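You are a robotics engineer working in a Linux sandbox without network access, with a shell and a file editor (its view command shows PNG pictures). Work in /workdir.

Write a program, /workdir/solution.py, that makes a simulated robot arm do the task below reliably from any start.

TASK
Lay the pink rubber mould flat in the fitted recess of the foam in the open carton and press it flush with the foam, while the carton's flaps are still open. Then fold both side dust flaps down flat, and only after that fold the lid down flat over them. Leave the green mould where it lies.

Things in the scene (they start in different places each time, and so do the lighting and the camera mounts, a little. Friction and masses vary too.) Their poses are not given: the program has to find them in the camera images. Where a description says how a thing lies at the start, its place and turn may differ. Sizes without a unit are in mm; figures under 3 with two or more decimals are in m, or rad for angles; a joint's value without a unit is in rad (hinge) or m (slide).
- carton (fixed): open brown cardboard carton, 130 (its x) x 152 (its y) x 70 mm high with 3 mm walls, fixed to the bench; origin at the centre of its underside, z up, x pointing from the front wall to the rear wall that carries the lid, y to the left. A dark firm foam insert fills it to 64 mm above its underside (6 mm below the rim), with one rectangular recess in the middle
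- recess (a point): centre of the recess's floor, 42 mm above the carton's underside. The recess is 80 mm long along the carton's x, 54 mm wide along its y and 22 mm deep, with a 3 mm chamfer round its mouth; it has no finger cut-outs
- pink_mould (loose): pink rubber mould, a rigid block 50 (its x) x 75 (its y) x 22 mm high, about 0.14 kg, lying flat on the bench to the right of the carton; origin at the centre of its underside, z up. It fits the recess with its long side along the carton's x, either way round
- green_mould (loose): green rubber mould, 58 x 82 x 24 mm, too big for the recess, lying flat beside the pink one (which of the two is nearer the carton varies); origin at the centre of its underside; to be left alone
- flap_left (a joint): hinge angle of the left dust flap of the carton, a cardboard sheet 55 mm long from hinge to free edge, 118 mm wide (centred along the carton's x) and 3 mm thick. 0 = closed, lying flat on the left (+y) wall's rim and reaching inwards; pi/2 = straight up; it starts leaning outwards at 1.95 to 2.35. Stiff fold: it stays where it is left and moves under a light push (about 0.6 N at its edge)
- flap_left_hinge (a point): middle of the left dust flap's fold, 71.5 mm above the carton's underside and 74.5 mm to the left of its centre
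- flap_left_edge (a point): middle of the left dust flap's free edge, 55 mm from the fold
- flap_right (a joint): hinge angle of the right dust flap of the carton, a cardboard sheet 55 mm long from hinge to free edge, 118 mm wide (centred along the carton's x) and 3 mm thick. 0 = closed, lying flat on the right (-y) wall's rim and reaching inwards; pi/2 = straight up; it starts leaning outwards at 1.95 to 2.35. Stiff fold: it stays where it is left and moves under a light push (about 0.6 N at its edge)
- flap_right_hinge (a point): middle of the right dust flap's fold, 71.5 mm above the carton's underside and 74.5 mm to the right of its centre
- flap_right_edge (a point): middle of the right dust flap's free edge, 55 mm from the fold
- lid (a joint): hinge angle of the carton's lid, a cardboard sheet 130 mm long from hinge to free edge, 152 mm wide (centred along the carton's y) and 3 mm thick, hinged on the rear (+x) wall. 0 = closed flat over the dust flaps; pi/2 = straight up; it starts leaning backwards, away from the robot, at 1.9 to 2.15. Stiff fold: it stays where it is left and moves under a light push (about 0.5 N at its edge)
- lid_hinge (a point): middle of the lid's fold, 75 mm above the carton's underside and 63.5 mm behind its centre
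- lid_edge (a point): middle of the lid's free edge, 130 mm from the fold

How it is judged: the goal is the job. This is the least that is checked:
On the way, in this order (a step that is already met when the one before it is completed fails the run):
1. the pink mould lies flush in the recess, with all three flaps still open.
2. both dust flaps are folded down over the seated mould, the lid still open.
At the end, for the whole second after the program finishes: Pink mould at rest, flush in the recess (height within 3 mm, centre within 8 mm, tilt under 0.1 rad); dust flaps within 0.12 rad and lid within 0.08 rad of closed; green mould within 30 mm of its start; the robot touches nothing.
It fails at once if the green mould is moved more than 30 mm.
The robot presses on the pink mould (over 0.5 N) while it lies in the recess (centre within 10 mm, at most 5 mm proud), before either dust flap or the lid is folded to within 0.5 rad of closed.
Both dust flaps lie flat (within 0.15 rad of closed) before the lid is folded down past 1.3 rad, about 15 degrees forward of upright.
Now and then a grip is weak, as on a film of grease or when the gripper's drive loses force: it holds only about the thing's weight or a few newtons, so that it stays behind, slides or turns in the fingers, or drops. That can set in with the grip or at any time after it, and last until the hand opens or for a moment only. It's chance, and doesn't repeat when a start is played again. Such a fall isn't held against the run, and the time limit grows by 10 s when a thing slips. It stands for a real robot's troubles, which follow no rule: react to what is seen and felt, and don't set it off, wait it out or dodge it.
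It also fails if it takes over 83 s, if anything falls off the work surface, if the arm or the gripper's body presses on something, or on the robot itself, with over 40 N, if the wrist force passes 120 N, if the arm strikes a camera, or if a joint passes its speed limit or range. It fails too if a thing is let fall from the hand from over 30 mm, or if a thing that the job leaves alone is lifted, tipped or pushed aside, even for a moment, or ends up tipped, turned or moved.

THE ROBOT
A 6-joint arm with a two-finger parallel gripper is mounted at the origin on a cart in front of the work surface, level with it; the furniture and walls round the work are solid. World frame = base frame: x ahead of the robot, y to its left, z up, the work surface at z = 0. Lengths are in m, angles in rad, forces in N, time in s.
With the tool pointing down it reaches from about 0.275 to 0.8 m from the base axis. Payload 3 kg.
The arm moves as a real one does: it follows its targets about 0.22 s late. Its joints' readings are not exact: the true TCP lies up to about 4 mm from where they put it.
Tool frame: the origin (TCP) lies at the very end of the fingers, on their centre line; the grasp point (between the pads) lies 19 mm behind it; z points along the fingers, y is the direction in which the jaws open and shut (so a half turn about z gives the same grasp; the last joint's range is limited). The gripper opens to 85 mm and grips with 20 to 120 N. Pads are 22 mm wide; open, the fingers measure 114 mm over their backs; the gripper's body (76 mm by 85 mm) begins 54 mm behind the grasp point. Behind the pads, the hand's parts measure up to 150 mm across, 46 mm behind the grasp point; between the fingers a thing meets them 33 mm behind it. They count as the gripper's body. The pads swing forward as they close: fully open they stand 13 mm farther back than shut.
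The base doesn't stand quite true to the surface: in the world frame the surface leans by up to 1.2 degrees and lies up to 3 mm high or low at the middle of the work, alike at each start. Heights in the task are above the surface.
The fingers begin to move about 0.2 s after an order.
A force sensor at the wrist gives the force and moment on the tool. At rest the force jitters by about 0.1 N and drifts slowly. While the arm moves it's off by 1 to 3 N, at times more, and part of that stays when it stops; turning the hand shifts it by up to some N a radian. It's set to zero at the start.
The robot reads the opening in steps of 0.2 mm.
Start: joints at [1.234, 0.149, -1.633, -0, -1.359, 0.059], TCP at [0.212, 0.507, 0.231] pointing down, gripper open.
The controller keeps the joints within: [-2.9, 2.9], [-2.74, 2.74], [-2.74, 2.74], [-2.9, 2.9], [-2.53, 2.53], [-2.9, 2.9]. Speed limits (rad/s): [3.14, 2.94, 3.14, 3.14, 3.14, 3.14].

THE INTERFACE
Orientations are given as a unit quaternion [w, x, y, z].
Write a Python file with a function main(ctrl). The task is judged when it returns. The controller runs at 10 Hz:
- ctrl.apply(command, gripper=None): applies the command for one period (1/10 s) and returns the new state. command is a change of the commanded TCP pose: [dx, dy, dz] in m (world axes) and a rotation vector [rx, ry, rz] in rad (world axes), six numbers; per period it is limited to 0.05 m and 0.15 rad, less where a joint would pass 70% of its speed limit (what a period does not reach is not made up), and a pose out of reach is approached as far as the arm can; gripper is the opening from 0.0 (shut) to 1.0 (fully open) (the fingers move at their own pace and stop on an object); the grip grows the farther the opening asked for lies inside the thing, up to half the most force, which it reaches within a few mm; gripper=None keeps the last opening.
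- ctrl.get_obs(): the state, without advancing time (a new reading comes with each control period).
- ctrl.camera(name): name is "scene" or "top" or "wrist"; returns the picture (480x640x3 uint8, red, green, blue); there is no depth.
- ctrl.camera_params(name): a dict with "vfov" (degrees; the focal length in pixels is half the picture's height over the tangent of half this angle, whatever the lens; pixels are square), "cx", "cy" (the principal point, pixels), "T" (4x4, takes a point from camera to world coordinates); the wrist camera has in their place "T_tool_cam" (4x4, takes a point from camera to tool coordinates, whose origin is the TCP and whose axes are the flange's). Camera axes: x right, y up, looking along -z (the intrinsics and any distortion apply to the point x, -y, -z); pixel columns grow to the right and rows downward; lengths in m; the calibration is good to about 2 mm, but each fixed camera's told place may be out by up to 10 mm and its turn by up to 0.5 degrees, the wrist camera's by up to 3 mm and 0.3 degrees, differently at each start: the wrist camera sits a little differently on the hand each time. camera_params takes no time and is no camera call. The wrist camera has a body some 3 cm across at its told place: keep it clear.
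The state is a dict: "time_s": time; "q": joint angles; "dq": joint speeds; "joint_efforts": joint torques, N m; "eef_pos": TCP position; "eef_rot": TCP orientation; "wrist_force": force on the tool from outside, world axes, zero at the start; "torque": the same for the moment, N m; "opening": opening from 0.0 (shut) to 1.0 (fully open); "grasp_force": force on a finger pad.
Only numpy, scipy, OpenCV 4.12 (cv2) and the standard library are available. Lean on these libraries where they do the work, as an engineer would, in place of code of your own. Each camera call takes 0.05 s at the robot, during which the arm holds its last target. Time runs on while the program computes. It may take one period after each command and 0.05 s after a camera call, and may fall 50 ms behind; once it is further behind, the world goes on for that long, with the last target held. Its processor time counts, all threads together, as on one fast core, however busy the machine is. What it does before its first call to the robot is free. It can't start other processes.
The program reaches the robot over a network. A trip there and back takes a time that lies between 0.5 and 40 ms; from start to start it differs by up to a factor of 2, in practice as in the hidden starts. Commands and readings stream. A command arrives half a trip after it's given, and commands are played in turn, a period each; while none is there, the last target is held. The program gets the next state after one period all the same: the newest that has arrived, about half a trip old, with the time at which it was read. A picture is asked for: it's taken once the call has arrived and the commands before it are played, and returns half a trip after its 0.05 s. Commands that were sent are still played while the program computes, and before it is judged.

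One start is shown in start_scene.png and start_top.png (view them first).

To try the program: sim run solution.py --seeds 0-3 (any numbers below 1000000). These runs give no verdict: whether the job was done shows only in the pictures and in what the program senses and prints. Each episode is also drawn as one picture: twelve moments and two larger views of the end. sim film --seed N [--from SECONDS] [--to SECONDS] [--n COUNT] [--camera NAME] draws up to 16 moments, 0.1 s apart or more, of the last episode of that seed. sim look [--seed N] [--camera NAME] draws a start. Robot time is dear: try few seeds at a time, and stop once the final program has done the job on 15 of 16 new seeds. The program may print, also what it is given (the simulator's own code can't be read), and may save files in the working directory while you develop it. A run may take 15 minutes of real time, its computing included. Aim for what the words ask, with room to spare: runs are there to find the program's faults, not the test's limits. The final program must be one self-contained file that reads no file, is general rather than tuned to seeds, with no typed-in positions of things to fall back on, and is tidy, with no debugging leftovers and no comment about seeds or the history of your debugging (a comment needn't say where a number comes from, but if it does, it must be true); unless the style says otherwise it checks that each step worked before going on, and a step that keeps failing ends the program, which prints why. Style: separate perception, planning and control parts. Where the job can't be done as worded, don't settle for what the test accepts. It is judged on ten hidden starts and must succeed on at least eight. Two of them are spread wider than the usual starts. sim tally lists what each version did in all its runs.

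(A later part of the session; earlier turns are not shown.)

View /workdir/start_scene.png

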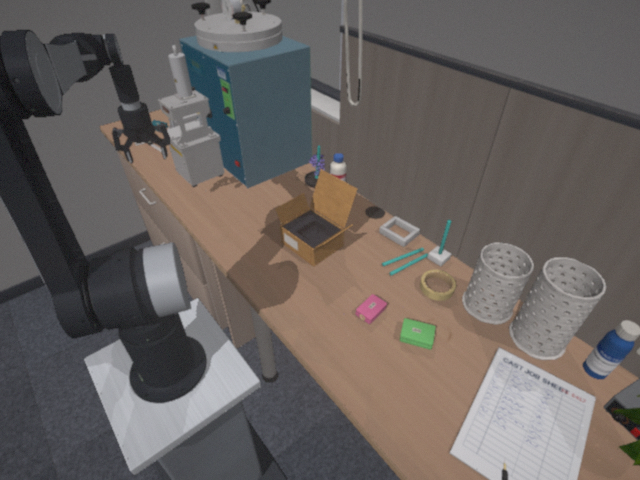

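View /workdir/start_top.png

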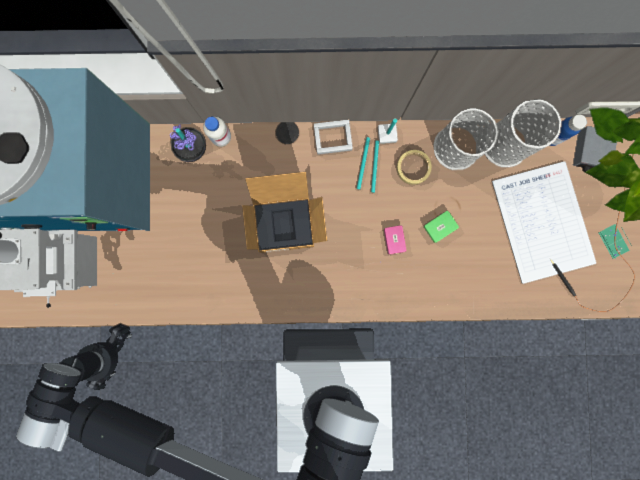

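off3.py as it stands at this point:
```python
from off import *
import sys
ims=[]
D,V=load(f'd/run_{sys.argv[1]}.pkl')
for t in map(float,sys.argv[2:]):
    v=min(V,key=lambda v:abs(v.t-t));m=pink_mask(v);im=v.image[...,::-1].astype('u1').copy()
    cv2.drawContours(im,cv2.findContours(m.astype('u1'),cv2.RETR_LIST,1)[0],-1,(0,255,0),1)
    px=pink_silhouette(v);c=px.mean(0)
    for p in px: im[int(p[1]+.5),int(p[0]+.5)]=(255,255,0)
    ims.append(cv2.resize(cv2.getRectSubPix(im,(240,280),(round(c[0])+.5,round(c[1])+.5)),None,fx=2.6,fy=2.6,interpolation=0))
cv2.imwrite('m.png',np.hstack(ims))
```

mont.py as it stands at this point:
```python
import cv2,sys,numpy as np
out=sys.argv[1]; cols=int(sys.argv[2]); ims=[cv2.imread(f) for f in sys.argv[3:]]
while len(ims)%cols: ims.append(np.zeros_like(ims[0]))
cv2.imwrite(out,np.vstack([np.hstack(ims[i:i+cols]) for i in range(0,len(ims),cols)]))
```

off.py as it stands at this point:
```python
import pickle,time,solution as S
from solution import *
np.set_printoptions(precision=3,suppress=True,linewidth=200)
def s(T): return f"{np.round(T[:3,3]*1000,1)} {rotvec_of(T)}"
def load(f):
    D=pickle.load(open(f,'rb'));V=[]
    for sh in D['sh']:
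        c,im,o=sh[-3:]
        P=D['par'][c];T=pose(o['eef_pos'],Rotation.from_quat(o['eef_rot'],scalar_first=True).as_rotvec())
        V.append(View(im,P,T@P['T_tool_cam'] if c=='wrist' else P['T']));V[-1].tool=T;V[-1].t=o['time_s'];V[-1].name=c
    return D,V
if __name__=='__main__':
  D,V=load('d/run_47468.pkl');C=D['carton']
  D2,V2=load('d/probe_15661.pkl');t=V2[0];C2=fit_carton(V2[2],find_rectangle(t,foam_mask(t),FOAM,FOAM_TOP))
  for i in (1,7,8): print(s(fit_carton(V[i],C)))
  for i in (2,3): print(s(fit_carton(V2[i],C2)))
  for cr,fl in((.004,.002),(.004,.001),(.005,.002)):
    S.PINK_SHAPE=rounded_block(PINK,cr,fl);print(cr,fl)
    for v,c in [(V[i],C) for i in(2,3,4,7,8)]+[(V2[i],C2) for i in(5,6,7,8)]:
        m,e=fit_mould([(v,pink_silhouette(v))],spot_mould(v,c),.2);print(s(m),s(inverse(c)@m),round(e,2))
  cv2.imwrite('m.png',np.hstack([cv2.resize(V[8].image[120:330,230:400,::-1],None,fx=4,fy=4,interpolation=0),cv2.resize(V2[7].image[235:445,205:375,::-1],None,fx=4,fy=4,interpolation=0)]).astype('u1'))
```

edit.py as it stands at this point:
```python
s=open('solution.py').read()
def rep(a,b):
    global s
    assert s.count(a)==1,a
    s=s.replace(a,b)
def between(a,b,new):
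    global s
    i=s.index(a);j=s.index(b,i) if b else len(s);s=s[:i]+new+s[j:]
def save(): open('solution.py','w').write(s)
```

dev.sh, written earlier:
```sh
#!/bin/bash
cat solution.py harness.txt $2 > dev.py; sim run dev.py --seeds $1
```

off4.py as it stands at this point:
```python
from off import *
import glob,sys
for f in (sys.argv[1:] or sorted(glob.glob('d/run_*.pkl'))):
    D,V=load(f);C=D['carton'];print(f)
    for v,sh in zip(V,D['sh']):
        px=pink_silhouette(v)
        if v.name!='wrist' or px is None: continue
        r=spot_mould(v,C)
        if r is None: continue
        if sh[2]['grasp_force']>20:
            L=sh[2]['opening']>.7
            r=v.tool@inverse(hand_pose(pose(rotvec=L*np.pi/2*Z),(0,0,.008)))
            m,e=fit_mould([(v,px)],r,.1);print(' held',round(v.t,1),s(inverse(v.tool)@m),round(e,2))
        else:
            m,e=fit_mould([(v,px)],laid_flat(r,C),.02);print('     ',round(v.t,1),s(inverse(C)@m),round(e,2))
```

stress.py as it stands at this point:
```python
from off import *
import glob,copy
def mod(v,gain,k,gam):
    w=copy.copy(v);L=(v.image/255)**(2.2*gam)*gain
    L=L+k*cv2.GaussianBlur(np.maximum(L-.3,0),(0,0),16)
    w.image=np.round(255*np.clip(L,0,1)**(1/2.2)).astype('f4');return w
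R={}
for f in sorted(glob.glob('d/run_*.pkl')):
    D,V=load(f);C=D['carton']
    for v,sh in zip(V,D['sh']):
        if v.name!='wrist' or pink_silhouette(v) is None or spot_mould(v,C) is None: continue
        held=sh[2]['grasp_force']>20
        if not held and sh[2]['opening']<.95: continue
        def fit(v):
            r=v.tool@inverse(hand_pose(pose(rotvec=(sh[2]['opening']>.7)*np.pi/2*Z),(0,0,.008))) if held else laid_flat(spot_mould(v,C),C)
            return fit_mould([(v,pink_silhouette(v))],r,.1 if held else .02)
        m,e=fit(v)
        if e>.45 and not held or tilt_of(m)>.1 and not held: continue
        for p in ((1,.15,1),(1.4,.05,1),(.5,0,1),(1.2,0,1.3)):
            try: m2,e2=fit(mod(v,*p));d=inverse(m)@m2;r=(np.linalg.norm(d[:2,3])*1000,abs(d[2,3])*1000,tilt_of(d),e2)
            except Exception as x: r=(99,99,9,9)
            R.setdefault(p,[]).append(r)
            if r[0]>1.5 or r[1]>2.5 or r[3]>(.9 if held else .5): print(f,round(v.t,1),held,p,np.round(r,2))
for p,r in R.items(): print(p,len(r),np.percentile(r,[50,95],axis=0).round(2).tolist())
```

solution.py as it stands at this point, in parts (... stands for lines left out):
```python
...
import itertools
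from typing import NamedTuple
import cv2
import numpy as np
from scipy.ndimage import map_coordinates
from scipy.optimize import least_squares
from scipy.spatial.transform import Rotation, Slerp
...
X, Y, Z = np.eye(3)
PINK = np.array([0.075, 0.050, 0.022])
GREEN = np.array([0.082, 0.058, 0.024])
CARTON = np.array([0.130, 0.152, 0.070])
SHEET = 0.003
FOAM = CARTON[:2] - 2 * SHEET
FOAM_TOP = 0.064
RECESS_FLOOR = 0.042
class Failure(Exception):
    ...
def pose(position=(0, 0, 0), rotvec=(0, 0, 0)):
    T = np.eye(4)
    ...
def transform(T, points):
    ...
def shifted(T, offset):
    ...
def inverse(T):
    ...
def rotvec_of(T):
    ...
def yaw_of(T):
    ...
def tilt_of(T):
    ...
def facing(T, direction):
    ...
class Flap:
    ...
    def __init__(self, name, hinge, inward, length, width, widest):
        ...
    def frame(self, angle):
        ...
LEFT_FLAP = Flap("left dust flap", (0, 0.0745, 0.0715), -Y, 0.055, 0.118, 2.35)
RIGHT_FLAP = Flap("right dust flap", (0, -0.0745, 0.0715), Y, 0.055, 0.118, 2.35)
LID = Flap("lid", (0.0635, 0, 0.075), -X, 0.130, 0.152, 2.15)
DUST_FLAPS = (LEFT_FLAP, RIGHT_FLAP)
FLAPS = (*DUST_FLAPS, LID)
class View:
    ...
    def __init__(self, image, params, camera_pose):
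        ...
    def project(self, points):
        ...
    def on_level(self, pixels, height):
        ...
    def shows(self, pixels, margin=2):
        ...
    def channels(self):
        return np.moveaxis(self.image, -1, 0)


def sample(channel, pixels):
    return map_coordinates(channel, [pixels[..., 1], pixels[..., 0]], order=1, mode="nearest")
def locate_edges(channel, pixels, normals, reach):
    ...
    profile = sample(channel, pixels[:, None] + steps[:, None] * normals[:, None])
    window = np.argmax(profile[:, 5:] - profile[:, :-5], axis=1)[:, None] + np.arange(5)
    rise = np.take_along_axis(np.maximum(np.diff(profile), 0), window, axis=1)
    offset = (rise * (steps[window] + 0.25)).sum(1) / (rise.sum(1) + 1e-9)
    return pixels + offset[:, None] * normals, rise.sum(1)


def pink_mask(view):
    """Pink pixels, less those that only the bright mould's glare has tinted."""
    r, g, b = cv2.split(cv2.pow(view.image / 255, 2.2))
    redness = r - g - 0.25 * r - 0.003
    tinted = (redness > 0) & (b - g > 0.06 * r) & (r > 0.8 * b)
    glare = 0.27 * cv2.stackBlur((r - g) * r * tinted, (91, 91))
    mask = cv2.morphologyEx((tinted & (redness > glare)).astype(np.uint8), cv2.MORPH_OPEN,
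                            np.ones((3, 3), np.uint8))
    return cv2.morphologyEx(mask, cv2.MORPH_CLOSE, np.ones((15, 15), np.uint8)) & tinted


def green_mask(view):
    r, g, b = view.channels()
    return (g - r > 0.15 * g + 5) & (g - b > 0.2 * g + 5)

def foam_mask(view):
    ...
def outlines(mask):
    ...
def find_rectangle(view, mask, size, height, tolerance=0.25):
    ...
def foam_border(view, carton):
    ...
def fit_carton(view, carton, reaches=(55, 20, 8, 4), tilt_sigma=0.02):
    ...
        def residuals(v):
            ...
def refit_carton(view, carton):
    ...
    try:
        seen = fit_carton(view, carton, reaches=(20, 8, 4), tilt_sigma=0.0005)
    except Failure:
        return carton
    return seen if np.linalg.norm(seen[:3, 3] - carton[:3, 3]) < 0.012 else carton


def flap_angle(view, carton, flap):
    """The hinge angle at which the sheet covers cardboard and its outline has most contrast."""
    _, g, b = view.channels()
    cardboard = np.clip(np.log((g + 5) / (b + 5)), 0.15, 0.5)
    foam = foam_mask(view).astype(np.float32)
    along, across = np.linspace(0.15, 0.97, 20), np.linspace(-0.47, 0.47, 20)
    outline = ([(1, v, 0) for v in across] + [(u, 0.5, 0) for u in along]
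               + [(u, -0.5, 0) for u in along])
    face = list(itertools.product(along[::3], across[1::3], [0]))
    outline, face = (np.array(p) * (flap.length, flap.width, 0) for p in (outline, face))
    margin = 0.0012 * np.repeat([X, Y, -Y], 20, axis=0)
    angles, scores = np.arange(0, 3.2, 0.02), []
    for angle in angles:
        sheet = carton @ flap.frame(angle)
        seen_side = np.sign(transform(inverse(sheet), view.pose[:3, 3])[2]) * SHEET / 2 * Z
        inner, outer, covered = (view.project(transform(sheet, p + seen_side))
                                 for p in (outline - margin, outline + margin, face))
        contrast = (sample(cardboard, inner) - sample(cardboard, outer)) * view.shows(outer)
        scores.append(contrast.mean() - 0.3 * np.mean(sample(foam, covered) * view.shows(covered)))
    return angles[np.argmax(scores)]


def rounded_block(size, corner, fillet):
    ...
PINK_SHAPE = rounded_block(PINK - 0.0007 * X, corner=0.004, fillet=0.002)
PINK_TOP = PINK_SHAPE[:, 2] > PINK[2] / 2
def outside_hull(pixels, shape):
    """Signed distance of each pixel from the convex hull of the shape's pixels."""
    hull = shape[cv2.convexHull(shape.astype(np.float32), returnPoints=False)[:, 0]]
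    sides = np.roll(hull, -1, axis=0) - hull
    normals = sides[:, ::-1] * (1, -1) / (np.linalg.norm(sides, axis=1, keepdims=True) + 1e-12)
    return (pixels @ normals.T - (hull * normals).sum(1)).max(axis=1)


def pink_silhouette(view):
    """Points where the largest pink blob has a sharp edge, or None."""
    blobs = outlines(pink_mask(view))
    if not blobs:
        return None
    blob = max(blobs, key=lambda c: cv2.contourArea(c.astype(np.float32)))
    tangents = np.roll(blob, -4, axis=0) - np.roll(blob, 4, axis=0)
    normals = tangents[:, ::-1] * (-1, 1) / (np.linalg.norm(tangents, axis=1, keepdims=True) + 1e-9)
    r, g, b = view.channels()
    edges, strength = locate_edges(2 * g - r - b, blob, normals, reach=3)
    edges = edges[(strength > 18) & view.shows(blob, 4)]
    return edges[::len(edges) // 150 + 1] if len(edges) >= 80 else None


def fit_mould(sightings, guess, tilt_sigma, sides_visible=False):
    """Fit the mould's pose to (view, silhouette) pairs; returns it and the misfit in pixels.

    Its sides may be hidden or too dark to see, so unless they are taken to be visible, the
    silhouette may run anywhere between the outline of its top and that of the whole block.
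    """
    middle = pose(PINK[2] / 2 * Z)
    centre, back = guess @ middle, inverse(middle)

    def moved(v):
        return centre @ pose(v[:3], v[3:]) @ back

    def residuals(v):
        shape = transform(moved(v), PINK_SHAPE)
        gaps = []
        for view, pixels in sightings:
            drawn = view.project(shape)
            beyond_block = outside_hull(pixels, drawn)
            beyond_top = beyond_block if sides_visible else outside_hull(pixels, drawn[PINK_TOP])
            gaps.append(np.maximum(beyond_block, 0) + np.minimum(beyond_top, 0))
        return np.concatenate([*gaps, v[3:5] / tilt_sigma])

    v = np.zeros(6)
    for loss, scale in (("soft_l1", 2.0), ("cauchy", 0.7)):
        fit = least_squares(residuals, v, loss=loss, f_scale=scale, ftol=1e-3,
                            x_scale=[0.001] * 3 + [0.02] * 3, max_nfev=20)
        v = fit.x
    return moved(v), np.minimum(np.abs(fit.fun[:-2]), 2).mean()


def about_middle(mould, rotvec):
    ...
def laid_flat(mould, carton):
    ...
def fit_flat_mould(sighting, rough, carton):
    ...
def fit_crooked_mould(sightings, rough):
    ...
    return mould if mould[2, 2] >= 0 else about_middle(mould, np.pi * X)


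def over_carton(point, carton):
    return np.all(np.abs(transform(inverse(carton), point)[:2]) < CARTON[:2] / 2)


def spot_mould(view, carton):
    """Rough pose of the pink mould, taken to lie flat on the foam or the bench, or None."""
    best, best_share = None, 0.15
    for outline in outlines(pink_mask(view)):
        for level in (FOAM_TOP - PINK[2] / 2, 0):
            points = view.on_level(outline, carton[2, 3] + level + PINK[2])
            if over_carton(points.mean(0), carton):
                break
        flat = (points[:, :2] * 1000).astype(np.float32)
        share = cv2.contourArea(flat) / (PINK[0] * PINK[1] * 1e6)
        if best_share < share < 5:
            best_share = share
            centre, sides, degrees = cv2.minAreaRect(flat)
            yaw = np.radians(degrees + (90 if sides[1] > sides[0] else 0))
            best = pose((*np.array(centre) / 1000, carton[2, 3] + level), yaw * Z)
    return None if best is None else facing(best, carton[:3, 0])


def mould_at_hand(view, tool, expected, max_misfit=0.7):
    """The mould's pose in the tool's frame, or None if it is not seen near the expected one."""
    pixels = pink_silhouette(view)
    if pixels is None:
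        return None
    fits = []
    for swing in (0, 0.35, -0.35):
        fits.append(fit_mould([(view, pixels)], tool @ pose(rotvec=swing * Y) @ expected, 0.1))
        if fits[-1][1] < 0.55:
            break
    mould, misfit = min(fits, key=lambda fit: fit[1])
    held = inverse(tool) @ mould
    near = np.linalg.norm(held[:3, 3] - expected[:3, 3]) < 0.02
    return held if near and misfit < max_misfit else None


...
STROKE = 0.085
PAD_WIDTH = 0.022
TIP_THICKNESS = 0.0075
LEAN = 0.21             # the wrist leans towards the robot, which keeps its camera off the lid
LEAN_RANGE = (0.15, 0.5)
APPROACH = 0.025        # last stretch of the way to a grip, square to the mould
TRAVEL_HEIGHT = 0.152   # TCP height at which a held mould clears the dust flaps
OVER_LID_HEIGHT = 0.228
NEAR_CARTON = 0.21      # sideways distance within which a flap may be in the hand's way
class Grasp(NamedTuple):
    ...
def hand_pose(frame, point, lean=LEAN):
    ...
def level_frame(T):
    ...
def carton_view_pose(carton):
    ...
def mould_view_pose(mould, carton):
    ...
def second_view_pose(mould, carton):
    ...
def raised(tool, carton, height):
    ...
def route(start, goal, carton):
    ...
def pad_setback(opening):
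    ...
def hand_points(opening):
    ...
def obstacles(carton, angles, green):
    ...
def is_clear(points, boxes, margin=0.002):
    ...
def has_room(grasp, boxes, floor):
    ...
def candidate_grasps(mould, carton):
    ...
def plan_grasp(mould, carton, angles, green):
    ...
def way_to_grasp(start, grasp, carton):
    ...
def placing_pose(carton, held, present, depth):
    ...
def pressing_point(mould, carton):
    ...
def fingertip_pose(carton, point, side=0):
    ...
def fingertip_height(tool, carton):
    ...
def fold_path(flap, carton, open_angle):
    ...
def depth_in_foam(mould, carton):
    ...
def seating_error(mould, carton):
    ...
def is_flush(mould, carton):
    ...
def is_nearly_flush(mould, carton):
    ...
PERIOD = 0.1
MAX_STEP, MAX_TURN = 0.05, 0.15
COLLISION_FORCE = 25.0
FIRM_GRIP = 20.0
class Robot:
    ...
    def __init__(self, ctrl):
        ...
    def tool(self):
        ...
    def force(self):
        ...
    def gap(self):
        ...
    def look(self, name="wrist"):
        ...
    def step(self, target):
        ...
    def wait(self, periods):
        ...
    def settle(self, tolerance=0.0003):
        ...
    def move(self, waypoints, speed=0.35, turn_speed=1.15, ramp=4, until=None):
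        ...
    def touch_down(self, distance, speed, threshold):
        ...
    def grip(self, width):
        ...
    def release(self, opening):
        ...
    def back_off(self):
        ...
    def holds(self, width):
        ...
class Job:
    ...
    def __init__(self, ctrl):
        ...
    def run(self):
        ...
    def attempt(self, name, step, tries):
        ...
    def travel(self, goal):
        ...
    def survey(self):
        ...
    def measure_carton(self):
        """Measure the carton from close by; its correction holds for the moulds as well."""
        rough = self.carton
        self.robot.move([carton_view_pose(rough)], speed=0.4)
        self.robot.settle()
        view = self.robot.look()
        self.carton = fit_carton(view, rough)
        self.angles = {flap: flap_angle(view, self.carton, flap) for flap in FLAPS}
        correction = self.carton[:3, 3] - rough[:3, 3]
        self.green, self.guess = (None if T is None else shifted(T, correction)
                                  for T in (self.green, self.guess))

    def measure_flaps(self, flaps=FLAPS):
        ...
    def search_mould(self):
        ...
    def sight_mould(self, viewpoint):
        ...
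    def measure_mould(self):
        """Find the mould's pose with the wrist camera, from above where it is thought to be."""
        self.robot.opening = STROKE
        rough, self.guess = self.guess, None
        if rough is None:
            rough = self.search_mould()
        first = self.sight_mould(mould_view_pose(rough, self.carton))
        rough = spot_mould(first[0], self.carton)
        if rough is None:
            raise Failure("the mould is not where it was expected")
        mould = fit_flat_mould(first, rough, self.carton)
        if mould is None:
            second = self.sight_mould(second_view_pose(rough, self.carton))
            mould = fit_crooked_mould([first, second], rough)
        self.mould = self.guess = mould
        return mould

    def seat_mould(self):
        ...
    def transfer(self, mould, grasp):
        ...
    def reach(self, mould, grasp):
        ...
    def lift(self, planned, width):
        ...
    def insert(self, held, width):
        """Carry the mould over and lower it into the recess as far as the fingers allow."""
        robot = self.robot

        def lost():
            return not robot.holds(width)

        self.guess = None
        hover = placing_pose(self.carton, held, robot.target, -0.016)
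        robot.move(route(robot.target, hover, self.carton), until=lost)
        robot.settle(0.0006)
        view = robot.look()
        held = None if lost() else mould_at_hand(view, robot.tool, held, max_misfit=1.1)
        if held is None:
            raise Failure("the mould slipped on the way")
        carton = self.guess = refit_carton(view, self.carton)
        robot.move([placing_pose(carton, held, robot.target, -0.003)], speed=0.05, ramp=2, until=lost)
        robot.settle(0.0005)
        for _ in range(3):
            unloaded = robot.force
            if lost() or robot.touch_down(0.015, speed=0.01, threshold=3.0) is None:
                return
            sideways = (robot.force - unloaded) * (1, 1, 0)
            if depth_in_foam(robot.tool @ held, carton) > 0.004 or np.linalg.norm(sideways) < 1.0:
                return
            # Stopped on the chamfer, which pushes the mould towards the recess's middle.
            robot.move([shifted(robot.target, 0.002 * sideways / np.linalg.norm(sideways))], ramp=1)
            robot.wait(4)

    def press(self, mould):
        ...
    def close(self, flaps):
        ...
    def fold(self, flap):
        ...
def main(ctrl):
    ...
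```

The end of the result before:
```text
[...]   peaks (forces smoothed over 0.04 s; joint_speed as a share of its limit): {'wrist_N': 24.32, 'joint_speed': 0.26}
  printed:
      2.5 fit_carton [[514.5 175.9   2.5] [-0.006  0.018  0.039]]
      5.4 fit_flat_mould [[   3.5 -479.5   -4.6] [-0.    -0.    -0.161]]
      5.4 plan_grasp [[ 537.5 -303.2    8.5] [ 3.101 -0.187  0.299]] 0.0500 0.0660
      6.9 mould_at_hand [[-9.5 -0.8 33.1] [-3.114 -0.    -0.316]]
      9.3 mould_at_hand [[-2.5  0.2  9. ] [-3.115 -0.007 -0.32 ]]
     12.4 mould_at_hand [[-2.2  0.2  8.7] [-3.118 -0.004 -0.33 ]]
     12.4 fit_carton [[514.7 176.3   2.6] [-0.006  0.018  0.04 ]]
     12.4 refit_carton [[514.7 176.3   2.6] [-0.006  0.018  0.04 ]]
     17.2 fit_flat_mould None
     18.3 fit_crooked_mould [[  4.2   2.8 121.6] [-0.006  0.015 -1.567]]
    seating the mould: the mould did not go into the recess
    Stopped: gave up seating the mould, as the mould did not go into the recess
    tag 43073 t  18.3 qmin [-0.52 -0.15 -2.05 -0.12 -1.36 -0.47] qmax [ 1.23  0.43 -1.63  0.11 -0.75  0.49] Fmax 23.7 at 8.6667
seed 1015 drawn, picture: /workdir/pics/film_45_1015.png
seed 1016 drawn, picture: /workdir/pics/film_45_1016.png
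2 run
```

```bash
cd /workdir; python3 off3.py 43073 12.4 17.2 18.3; cp m.png m1.png; python3 off3.py 55830 5.7 7.0 7.0;  python3 mont.py m.png 1 m1.png m.png; python3 off4.py d/run_43073.pkl
```

View /workdir/m.png

```text
d/run_43073.pkl
      5.4 [   3.5 -479.5   -4.6] [ 0.002  0.001 -0.161] 0.09
      6.9 [   3.7 -479.2   -3.7] [ 0.007 -0.011 -0.161] 0.13
 held 9.3 [-2.5  0.2  9. ] [-3.115 -0.007 -0.32 ] 0.31
 held 12.4 [-2.2  0.2  8.7] [-3.118 -0.004 -0.33 ] 0.46
      17.2 [  4.5 -22.5 121.5] [ 0.009  0.006 -1.569] 0.71
      18.3 [  4.5   1.2 121.7] [-0.006  0.004  1.572] 0.48
```

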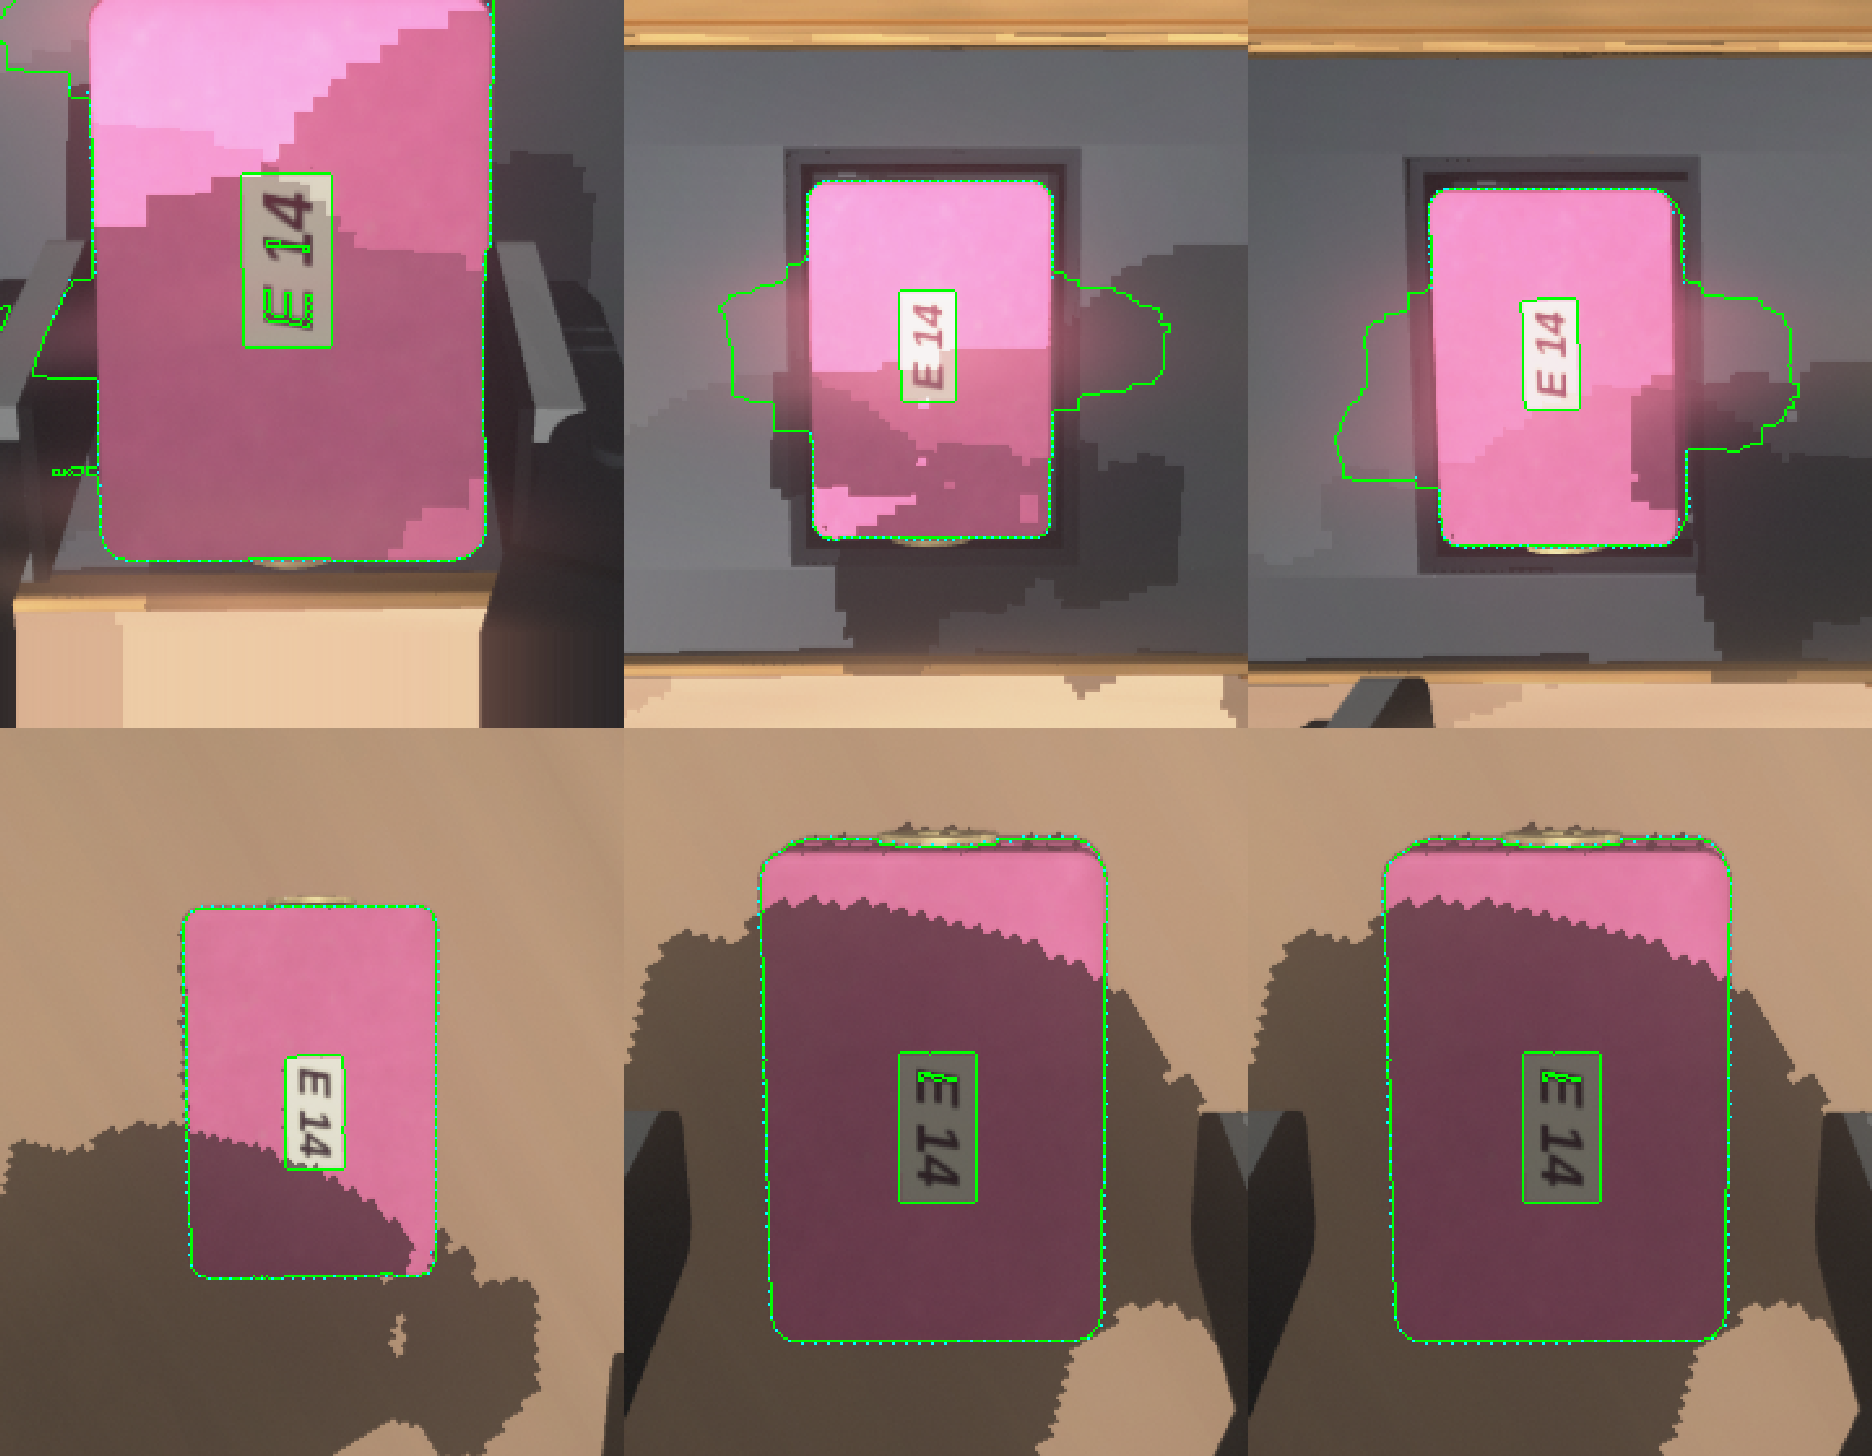

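```bash
cd /workdir; sed -i 's/_a(s,n,st,1)/_a(s,n,st,2)/' short.txt; ./dev.sh 1015 short.txt | grep -v "flap_angle"; python3 off4.py d/run_55830.pkl
```

```text
seed 1015: ran (27.65 s, 0.55 s of it while the program computed)
  peaks (forces smoothed over 0.04 s; joint_speed as a share of its limit): {'wrist_N': 23.85, 'joint_speed': 0.61}
  printed:
      2.6 fit_carton [[586.5  62.5  -0.1] [-0.003  0.019 -0.203]]
      5.8 fit_flat_mould [[-106.6 -412.5   -1.8] [-0.     0.     1.231]]
      5.8 plan_grasp [[ 399.4 -319.5    9.8] [-2.631 -1.482 -0.252]] 0.0500 0.0660
      7.1 mould_at_hand [[-6.3  0.1 31.8] [-3.122  0.004 -0.325]]
      9.6 mould_at_hand [[-2.3  1.5  8.9] [3.117 0.004 0.351]]
     13.0 mould_at_hand None
    seating the mould: the mould slipped on the way
     19.6 fit_flat_mould [[-0.1  0.2 41.4] [ 0.    -0.    -0.001]]
     24.9 fit_flat_mould [[-0.7  0.1 41.3] [ 0.    -0.    -0.001]]
     24.9 fingertip_height 0.0627
    Done: the mould is seated and the carton is shut.
    tag 55830 t  26.2 qmin [-0.79 -0.15 -2.05 -0.11 -1.36 -1.91] qmax [ 1.23  0.36 -1.63  0.23 -0.8   0.5 ] Fmax 23.3 at 8.8917
seed 1015 drawn, picture: /workdir/pics/film_46_1015.png
1 run
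d/run_55830.pkl
      5.8 [-106.6 -412.5   -1.8] [0.003 0.003 1.231] 0.13
      7.1 [-106.1 -411.8   -0.3] [0.002 0.    1.234] 0.19
 held 9.6 [-2.3  1.5  8.9] [3.117 0.004 0.351] 0.44
 held 13.0 [0.8 1.8 4.9] [-3.104 -0.05  -0.131] 0.91
      18.2 [16.  -6.  99.9] [-0.768  0.397  1.963] 0.71
      19.6 [-0.1  0.3 41.4] [ 0.001 -0.004 -0.001] 0.08
      24.9 [-0.7  0.1 41.3] [ 0.001 -0.    -0.001] 0.09
      26.2 [-0.7  0.  40.5] [ 0.001  0.001 -0.001] 0.09
```

```bash
cd /workdir; python3 off3.py 55830 13.0 18.2 19.6; python3 - <<'E'
from off import *
D,V=load('d/run_55830.pkl');v=min(V,key=lambda v:abs(v.t-13));cv2.imwrite('m1.png',cv2.resize(v.image[...,::-1].astype('u1'),None,fx=1.5166,fy=1.5166)[:728]);cv2.imwrite('m.png',np.hstack([cv2.imread('m.png')[:,:1248],cv2.imread('m1.png')[:,150:800]]))
E
```

View /workdir/m.png

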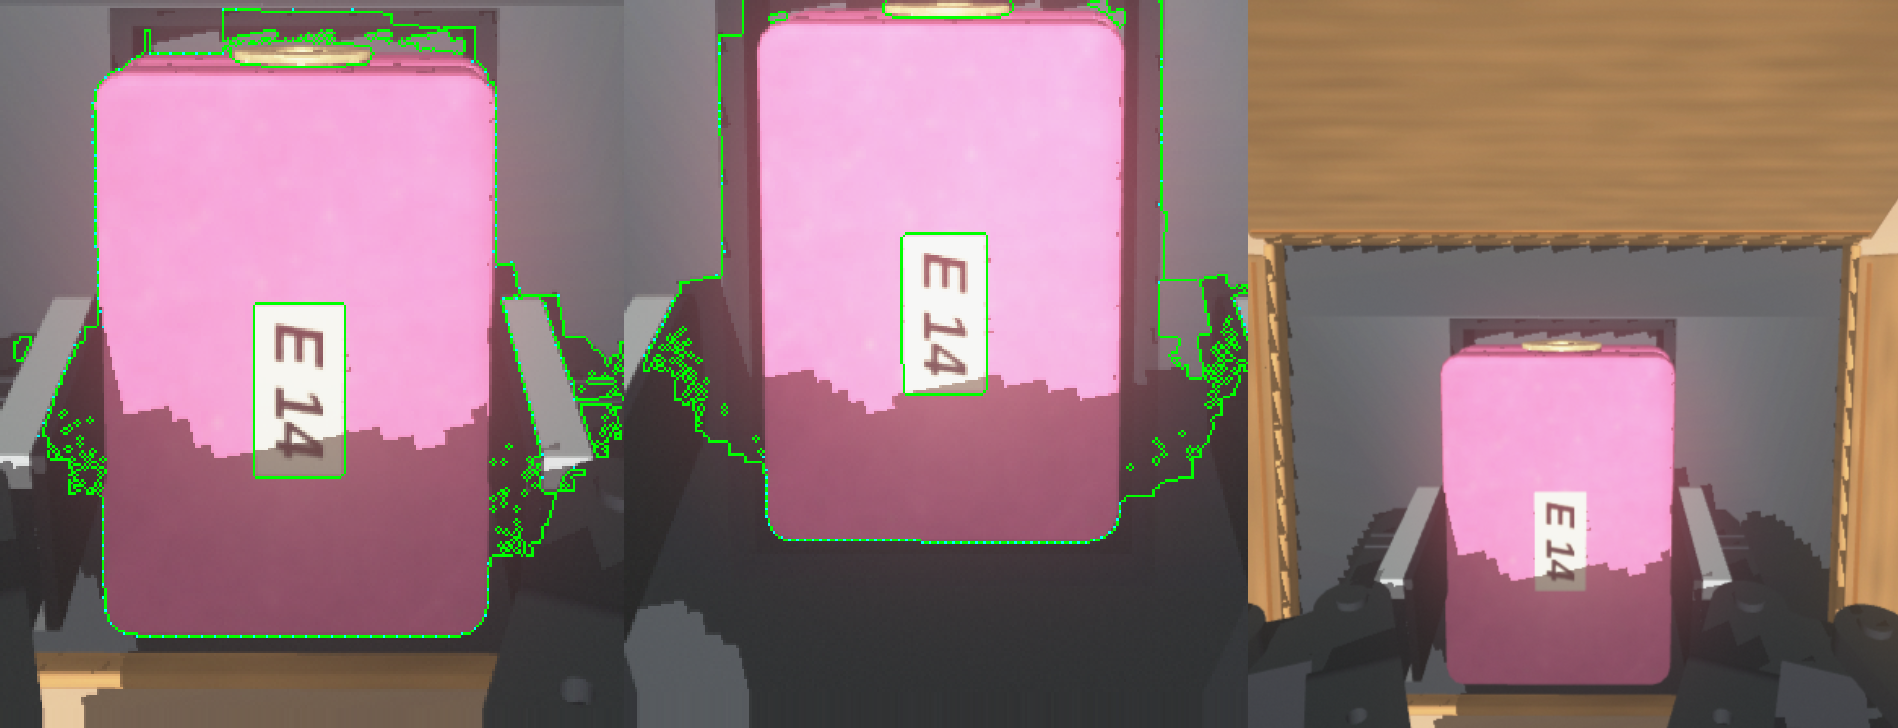

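```bash
cd /workdir; cp solution.py v1.py; python3 - <<'E'
from edit import *
rep('''def pink_mask(view):
    """Pink pixels, less those that only the bright mould's glare has tinted."""
    r, g, b = cv2.split(cv2.pow(view.image / 255, 2.2))
    redness = r - g - 0.25 * r - 0.003
    tinted = (redness > 0) & (b - g > 0.06 * r) & (r > 0.8 * b)
    glare = 0.27 * cv2.stackBlur((r - g) * r * tinted, (91, 91))
    mask = cv2.morphologyEx((tinted & (redness > glare)).astype(np.uint8), cv2.MORPH_OPEN,
                            np.ones((3, 3), np.uint8))
    return cv2.morphologyEx(mask, cv2.MORPH_CLOSE, np.ones((15, 15), np.uint8)) & tinted
''','''def is_pinkish(r, g, b):
    return (r - g > 0.25 * r + 0.003) & (b - g > 0.06 * r) & (r > 0.8 * b)


def pink_mask(view):
    """Pink pixels, less most of those that only the bright mould's glare has tinted."""
    r, g, b = view.linear_channels()
    tinted = is_pinkish(r, g, b)
    glare = 0.27 * cv2.stackBlur((r - g) * r * tinted, (91, 91))
    mask = (tinted & (r - g > 0.25 * r + glare)).astype(np.uint8)
    mask = cv2.morphologyEx(mask, cv2.MORPH_OPEN, np.ones((3, 3), np.uint8))
    return cv2.morphologyEx(mask, cv2.MORPH_CLOSE, np.ones((15, 15), np.uint8)) & tinted
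''')
rep('''        return np.moveaxis(self.image, -1, 0)
''','''        return np.moveaxis(self.image, -1, 0)

    def linear_channels(self):
        return cv2.split(cv2.pow(self.image / 255, 2.2))
''')
between("def pink_silhouette(","def fit_mould(",'''def pink_silhouette(view):
    """Points on the mould's outline, or None.

    Each is the outermost sharp fall in pinkness along a ray from the pink blob's middle. Glare adds
    smoothly to linear light and so makes no such fall, and shadows on the mould lie farther in.
    """
    mask = pink_mask(view)
    blobs = outlines(mask)
    if not blobs:
        return None
    blob = max(blobs, key=lambda c: cv2.contourArea(c.astype(np.float32)))
    middle, radius = cv2.minEnclosingCircle(blob.astype(np.float32))
    angles = np.linspace(0, 2 * np.pi, 160, endpoint=False)
    outward = np.c_[np.cos(angles), np.sin(angles)]
    rays = middle + np.arange(radius + 20)[:, None] * outward[:, None]
    inner, outer = rays[:, :-3], rays[:, 3:]

    r, g, b = view.linear_channels()
    pinkness = np.maximum(b - g + 0.7 * (r - g), 0)
    sharp = 0.012 + 0.15 * cv2.stackBlur(pinkness, (61, 61))
    profile = sample(pinkness, rays)
    falls = ((profile[:, :-3] - profile[:, 3:] > sample(sharp, inner)) & view.shows(outer)
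             & is_pinkish(*(sample(c, inner) for c in (r, g, b))))
    cut_off = ((sample(mask, outer) > 0) & ~view.shows(outer, 4)).any(axis=1)
    found = np.flatnonzero(falls.any(axis=1) & ~cut_off)
    if len(found) < 60:
        return None
    last = falls.shape[1] - 1 - np.argmax(falls[found, ::-1], axis=1)
    r, g, b = view.channels()
    return locate_edges(2 * g - r - b, rays[found, last + 1], outward[found], reach=3)[0]


''')
between("def spot_mould(","def mould_at_hand(",'''def rough_pose(view, outline, carton):
    """The mould's pose if it lay flat on the foam or the bench, and the share of it outlined."""
    for level in (FOAM_TOP - PINK[2] / 2, 0):
        points = view.on_level(outline, carton[2, 3] + level + PINK[2])
        if over_carton(points.mean(0), carton):
            break
    flat = (points[:, :2] * 1000).astype(np.float32)
    centre, sides, degrees = cv2.minAreaRect(flat)
    yaw = np.radians(degrees + (90 if sides[1] > sides[0] else 0))
    mould = pose((*np.array(centre) / 1000, carton[2, 3] + level), yaw * Z)
    return facing(mould, carton[:3, 0]), cv2.contourArea(flat) / (PINK[0] * PINK[1] * 1e6)


def spot_mould(view, carton):
    """Rough pose of the largest pink blob that could be the mould, or None."""
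    blobs = [rough_pose(view, outline, carton) for outline in outlines(pink_mask(view))]
    likely = [blob for blob in blobs if 0.15 < blob[1] < 5]
    return max(likely, key=lambda blob: blob[1])[0] if likely else None


''')
between("        rough, self.guess = self.guess, None","        if mould is None:\n            second",'''        guess, self.guess = self.guess, None
        if guess is None:
            guess = self.search_mould()
        first = self.sight_mould(mould_view_pose(guess, self.carton))
        rough, _ = rough_pose(*first, self.carton)
        mould = fit_flat_mould(first, rough, self.carton)
        if mould is None:
            mould = fit_flat_mould(first, guess, self.carton)
''')
rep('''        carton = self.guess = refit_carton(view, self.carton)
''','''        carton = refit_carton(view, self.carton)
        self.guess = carton @ pose(RECESS_FLOOR * Z)
''')
save()
E
sed -i 's/r=spot_mould(v,C)/r=rough_pose(v,px,C)[0]/' off4.py; sed -i 's/laid_flat(spot_mould(v,C),C)/laid_flat(rough_pose(v,pink_silhouette(v),C)[0],C)/; s/((1,.15,1),/((1,.15,1),(1.3,.4,1),/' stress.py
python3 off4.py | awk '/pkl/{f=$0;next}{n++; if($NF>0.4)print f,$0}END{print n}'; python3 off4.py d/run_55830.pkl d/run_43073.pkl; python3 stress.py
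python3 off3.py 55830 13.0 18.2 7.1; cp m.png m1.png; python3 off3.py 43073 12.4 17.2 18.3;  python3 mont.py m.png 1 m1.png m.png
```

View /workdir/m.png

```text
d/run_11425.pkl       2.7 [  41.9 -215.6   -7.6] [-0.    -0.    -0.366] 0.7
d/run_11425.pkl  held 9.7 [-2.6 -1.   9.1] [3.121 0.002 0.337] 0.52
d/run_15967.pkl  held 20.0 [-4.7 -2.1  1.5] [2.087 2.01  0.231] 1.0
d/run_15967.pkl  held 22.4 [-1.5 -2.2 -0.8] [2.15  2.118 0.139] 0.65
d/run_20019.pkl       9.0 [  97.9 -464.6   -2.4] [ 0.003  0.017 -1.36 ] 0.76
d/run_20019.pkl  held 14.9 [-2.2  0.9  7.7] [ 3.112 -0.001  0.354] 0.48
d/run_20019.pkl  held 18.1 [-2.   0.9  7.5] [3.114 0.    0.341] 0.49
d/run_20019.pkl       41.4 [ -0.  -10.7  44.5] [-0.654 -0.045 -0.027] 0.44
d/run_23592.pkl  held 9.0 [-2.  -0.7  7.4] [ 3.118 -0.006  0.351] 0.41
d/run_23592.pkl  held 20.3 [ 8.2 -1.   8.6] [2.08  2.084 0.309] 0.58
d/run_23592.pkl  held 22.1 [ 8.2 -1.   8.7] [2.086 2.081 0.299] 0.58
d/run_32039.pkl  held 8.9 [-1.8 -1.2  7.6] [3.115 0.003 0.356] 0.52
d/run_32039.pkl  held 11.8 [-1.7 -1.2  7.4] [3.119 0.005 0.34 ] 0.5
d/run_44899.pkl       26.8 [-6.6 40.8 73.8] [0.364 0.129 0.193] 0.92
d/run_47468.pkl       8.8 [ -28.3 -540.     4.4] [-0.006  0.006 -0.368] 0.49
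d/run_47468.pkl  held 14.6 [-1.5  0.4  8.2] [ 3.104 -0.008  0.396] 0.46
d/run_47468.pkl  held 18.1 [-1.5  0.4  8.2] [ 3.103 -0.009  0.4  ] 0.45
d/run_47468.pkl       40.8 [ -1.5 -10.7  43.6] [-0.63  -0.003 -0.005] 0.49
d/run_49479.pkl  held 9.3 [-2.1 -0.5  8.5] [-3.12  -0.003 -0.35 ] 0.5
d/run_49479.pkl  held 12.5 [-1.6 -0.5  7.8] [3.122 0.001 0.349] 0.53
d/run_55830.pkl  held 9.6 [-2.4  1.5  9. ] [3.119 0.004 0.344] 0.52
d/run_55830.pkl  held 13.0 [-2.1  1.5  8.7] [3.121 0.005 0.349] 0.61
d/run_72902.pkl  held 9.1 [-2.1 -0.1  7.7] [3.122 0.001 0.347] 0.45
d/run_72902.pkl  held 12.3 [-1.8  0.   7.3] [ 3.116 -0.001  0.344] 0.48
d/run_84617.pkl       34.7 [ -0.9 -10.9  42.2] [-0.643 -0.008 -0.012] 0.41
d/run_85923.pkl  held 9.2 [-2.1 -0.1  6.4] [-3.121 -0.003 -0.335] 0.41
d/run_87223.pkl  held 13.0 [-2.6  1.   8.5] [3.121 0.    0.331] 0.41
d/run_97153.pkl       16.7 [ -10.2 -159.9    1. ] [ 0.049 -0.036 -0.234] 0.49
d/run_97153.pkl  held 19.2 [-4.3 -1.2 -5.7] [2.135 2.096 0.175] 0.65
d/run_97153.pkl  held 21.7 [-4.2 -1.3 -5.9] [2.136 2.099 0.175] 0.62
178
d/run_55830.pkl
      5.8 [-106.6 -412.6   -1.7] [0.002 0.006 1.23 ] 0.12
      7.1 [-106.1 -411.7   -0.2] [-0.005  0.005  1.234] 0.16
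 held 9.6 [-2.4  1.5  9. ] [3.119 0.004 0.344] 0.52
 held 13.0 [-2.1  1.5  8.7] [3.121 0.005 0.349] 0.61
      18.2 [ 26.7  -0.2 145.9] [ 1.44   0.142 -2.052] 0.24
      19.6 [-0.   0.3 41.3] [ 0.003 -0.005 -0.001] 0.1
      24.9 [-0.7  0.1 41.3] [ 0.003 -0.001 -0.001] 0.11
      26.2 [-0.7  0.  40.6] [ 0.    -0.001 -0.002] 0.09
d/run_43073.pkl
      5.4 [   3.5 -479.5   -4.5] [ 0.002 -0.002 -0.161] 0.1
      6.9 [   3.7 -479.3   -3.6] [ 0.006 -0.01  -0.16 ] 0.11
 held 9.3 [-2.5  0.2  9. ] [-3.115 -0.007 -0.32 ] 0.36
 held 12.4 [-2.3  0.3  8.8] [-3.119 -0.004 -0.325] 0.36
      17.2 [-0.6  0.7 41.3] [ 0.003 -0.006  0.002] 0.12
      18.3 [-0.4  1.1 41.2] [-0.003 -0.001  0.002] 0.06
d/run_11425.pkl 14.3 False (1.2, 0, 1.3) [1.72 2.81 0.02 0.16]
d/run_11425.pkl 23.3 False (1.2, 0, 1.3) [2.03 3.78 0.04 0.15]
d/run_11425.pkl 32.3 False (1.2, 0, 1.3) [2.24 3.76 0.04 0.12]
d/run_15967.pkl 17.5 False (1, 0.15, 1) [1.88 3.13 0.   0.  ]
d/run_15967.pkl 17.5 False (1.3, 0.4, 1) [28.48 91.47  0.56  0.  ]
d/run_15967.pkl 17.5 False (1.4, 0.05, 1) [19.27 11.44  0.06  0.  ]
d/run_15967.pkl 17.5 False (0.5, 0, 1) [9.82 1.89 0.   0.  ]
d/run_15967.pkl 17.5 False (1.2, 0, 1.3) [15.37 15.08  0.    0.  ]
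d/run_15967.pkl 20.0 True (1, 0.15, 1) [0.04 0.11 0.01 1.  ]
d/run_15967.pkl 20.0 True (1.3, 0.4, 1) [1.9  1.56 0.11 1.03]
d/run_15967.pkl 20.0 True (1.4, 0.05, 1) [0.09 0.02 0.01 1.  ]
d/run_15967.pkl 20.0 True (0.5, 0, 1) [0.24 0.   0.03 1.  ]
d/run_15967.pkl 20.0 True (1.2, 0, 1.3) [1.36 0.32 0.27 1.2 ]
d/run_43073.pkl 18.3 False (1.3, 0.4, 1) [ 15.85 110.19   1.65   0.18]
d/run_43073.pkl 18.3 False (1.4, 0.05, 1) [ 16.31 108.34   1.64   0.21]
d/run_43073.pkl 18.3 False (1.2, 0, 1.3) [ 22.51 128.48   1.72   0.16]
d/run_72902.pkl 2.5 False (1.3, 0.4, 1) [18.29  9.81  0.45  0.21]
d/run_73080.pkl 4.7 False (1.2, 0, 1.3) [2.32 4.59 0.05 0.16]
(1, 0.15, 1) 129 [[0.02, 0.04, 0.0, 0.12], [0.11, 0.24, 0.01, 0.55]]
(1.3, 0.4, 1) 129 [[0.09, 0.25, 0.0, 0.15], [0.44, 0.99, 0.03, 0.55]]
(1.4, 0.05, 1) 129 [[0.04, 0.13, 0.0, 0.13], [0.15, 0.55, 0.01, 0.56]]
(0.5, 0, 1) 129 [[0.01, 0.02, 0.0, 0.12], [0.18, 0.21, 0.01, 0.53]]
(1.2, 0, 1.3) 129 [[0.05, 0.25, 0.0, 0.12], [1.13, 1.2, 0.02, 0.55]]
```

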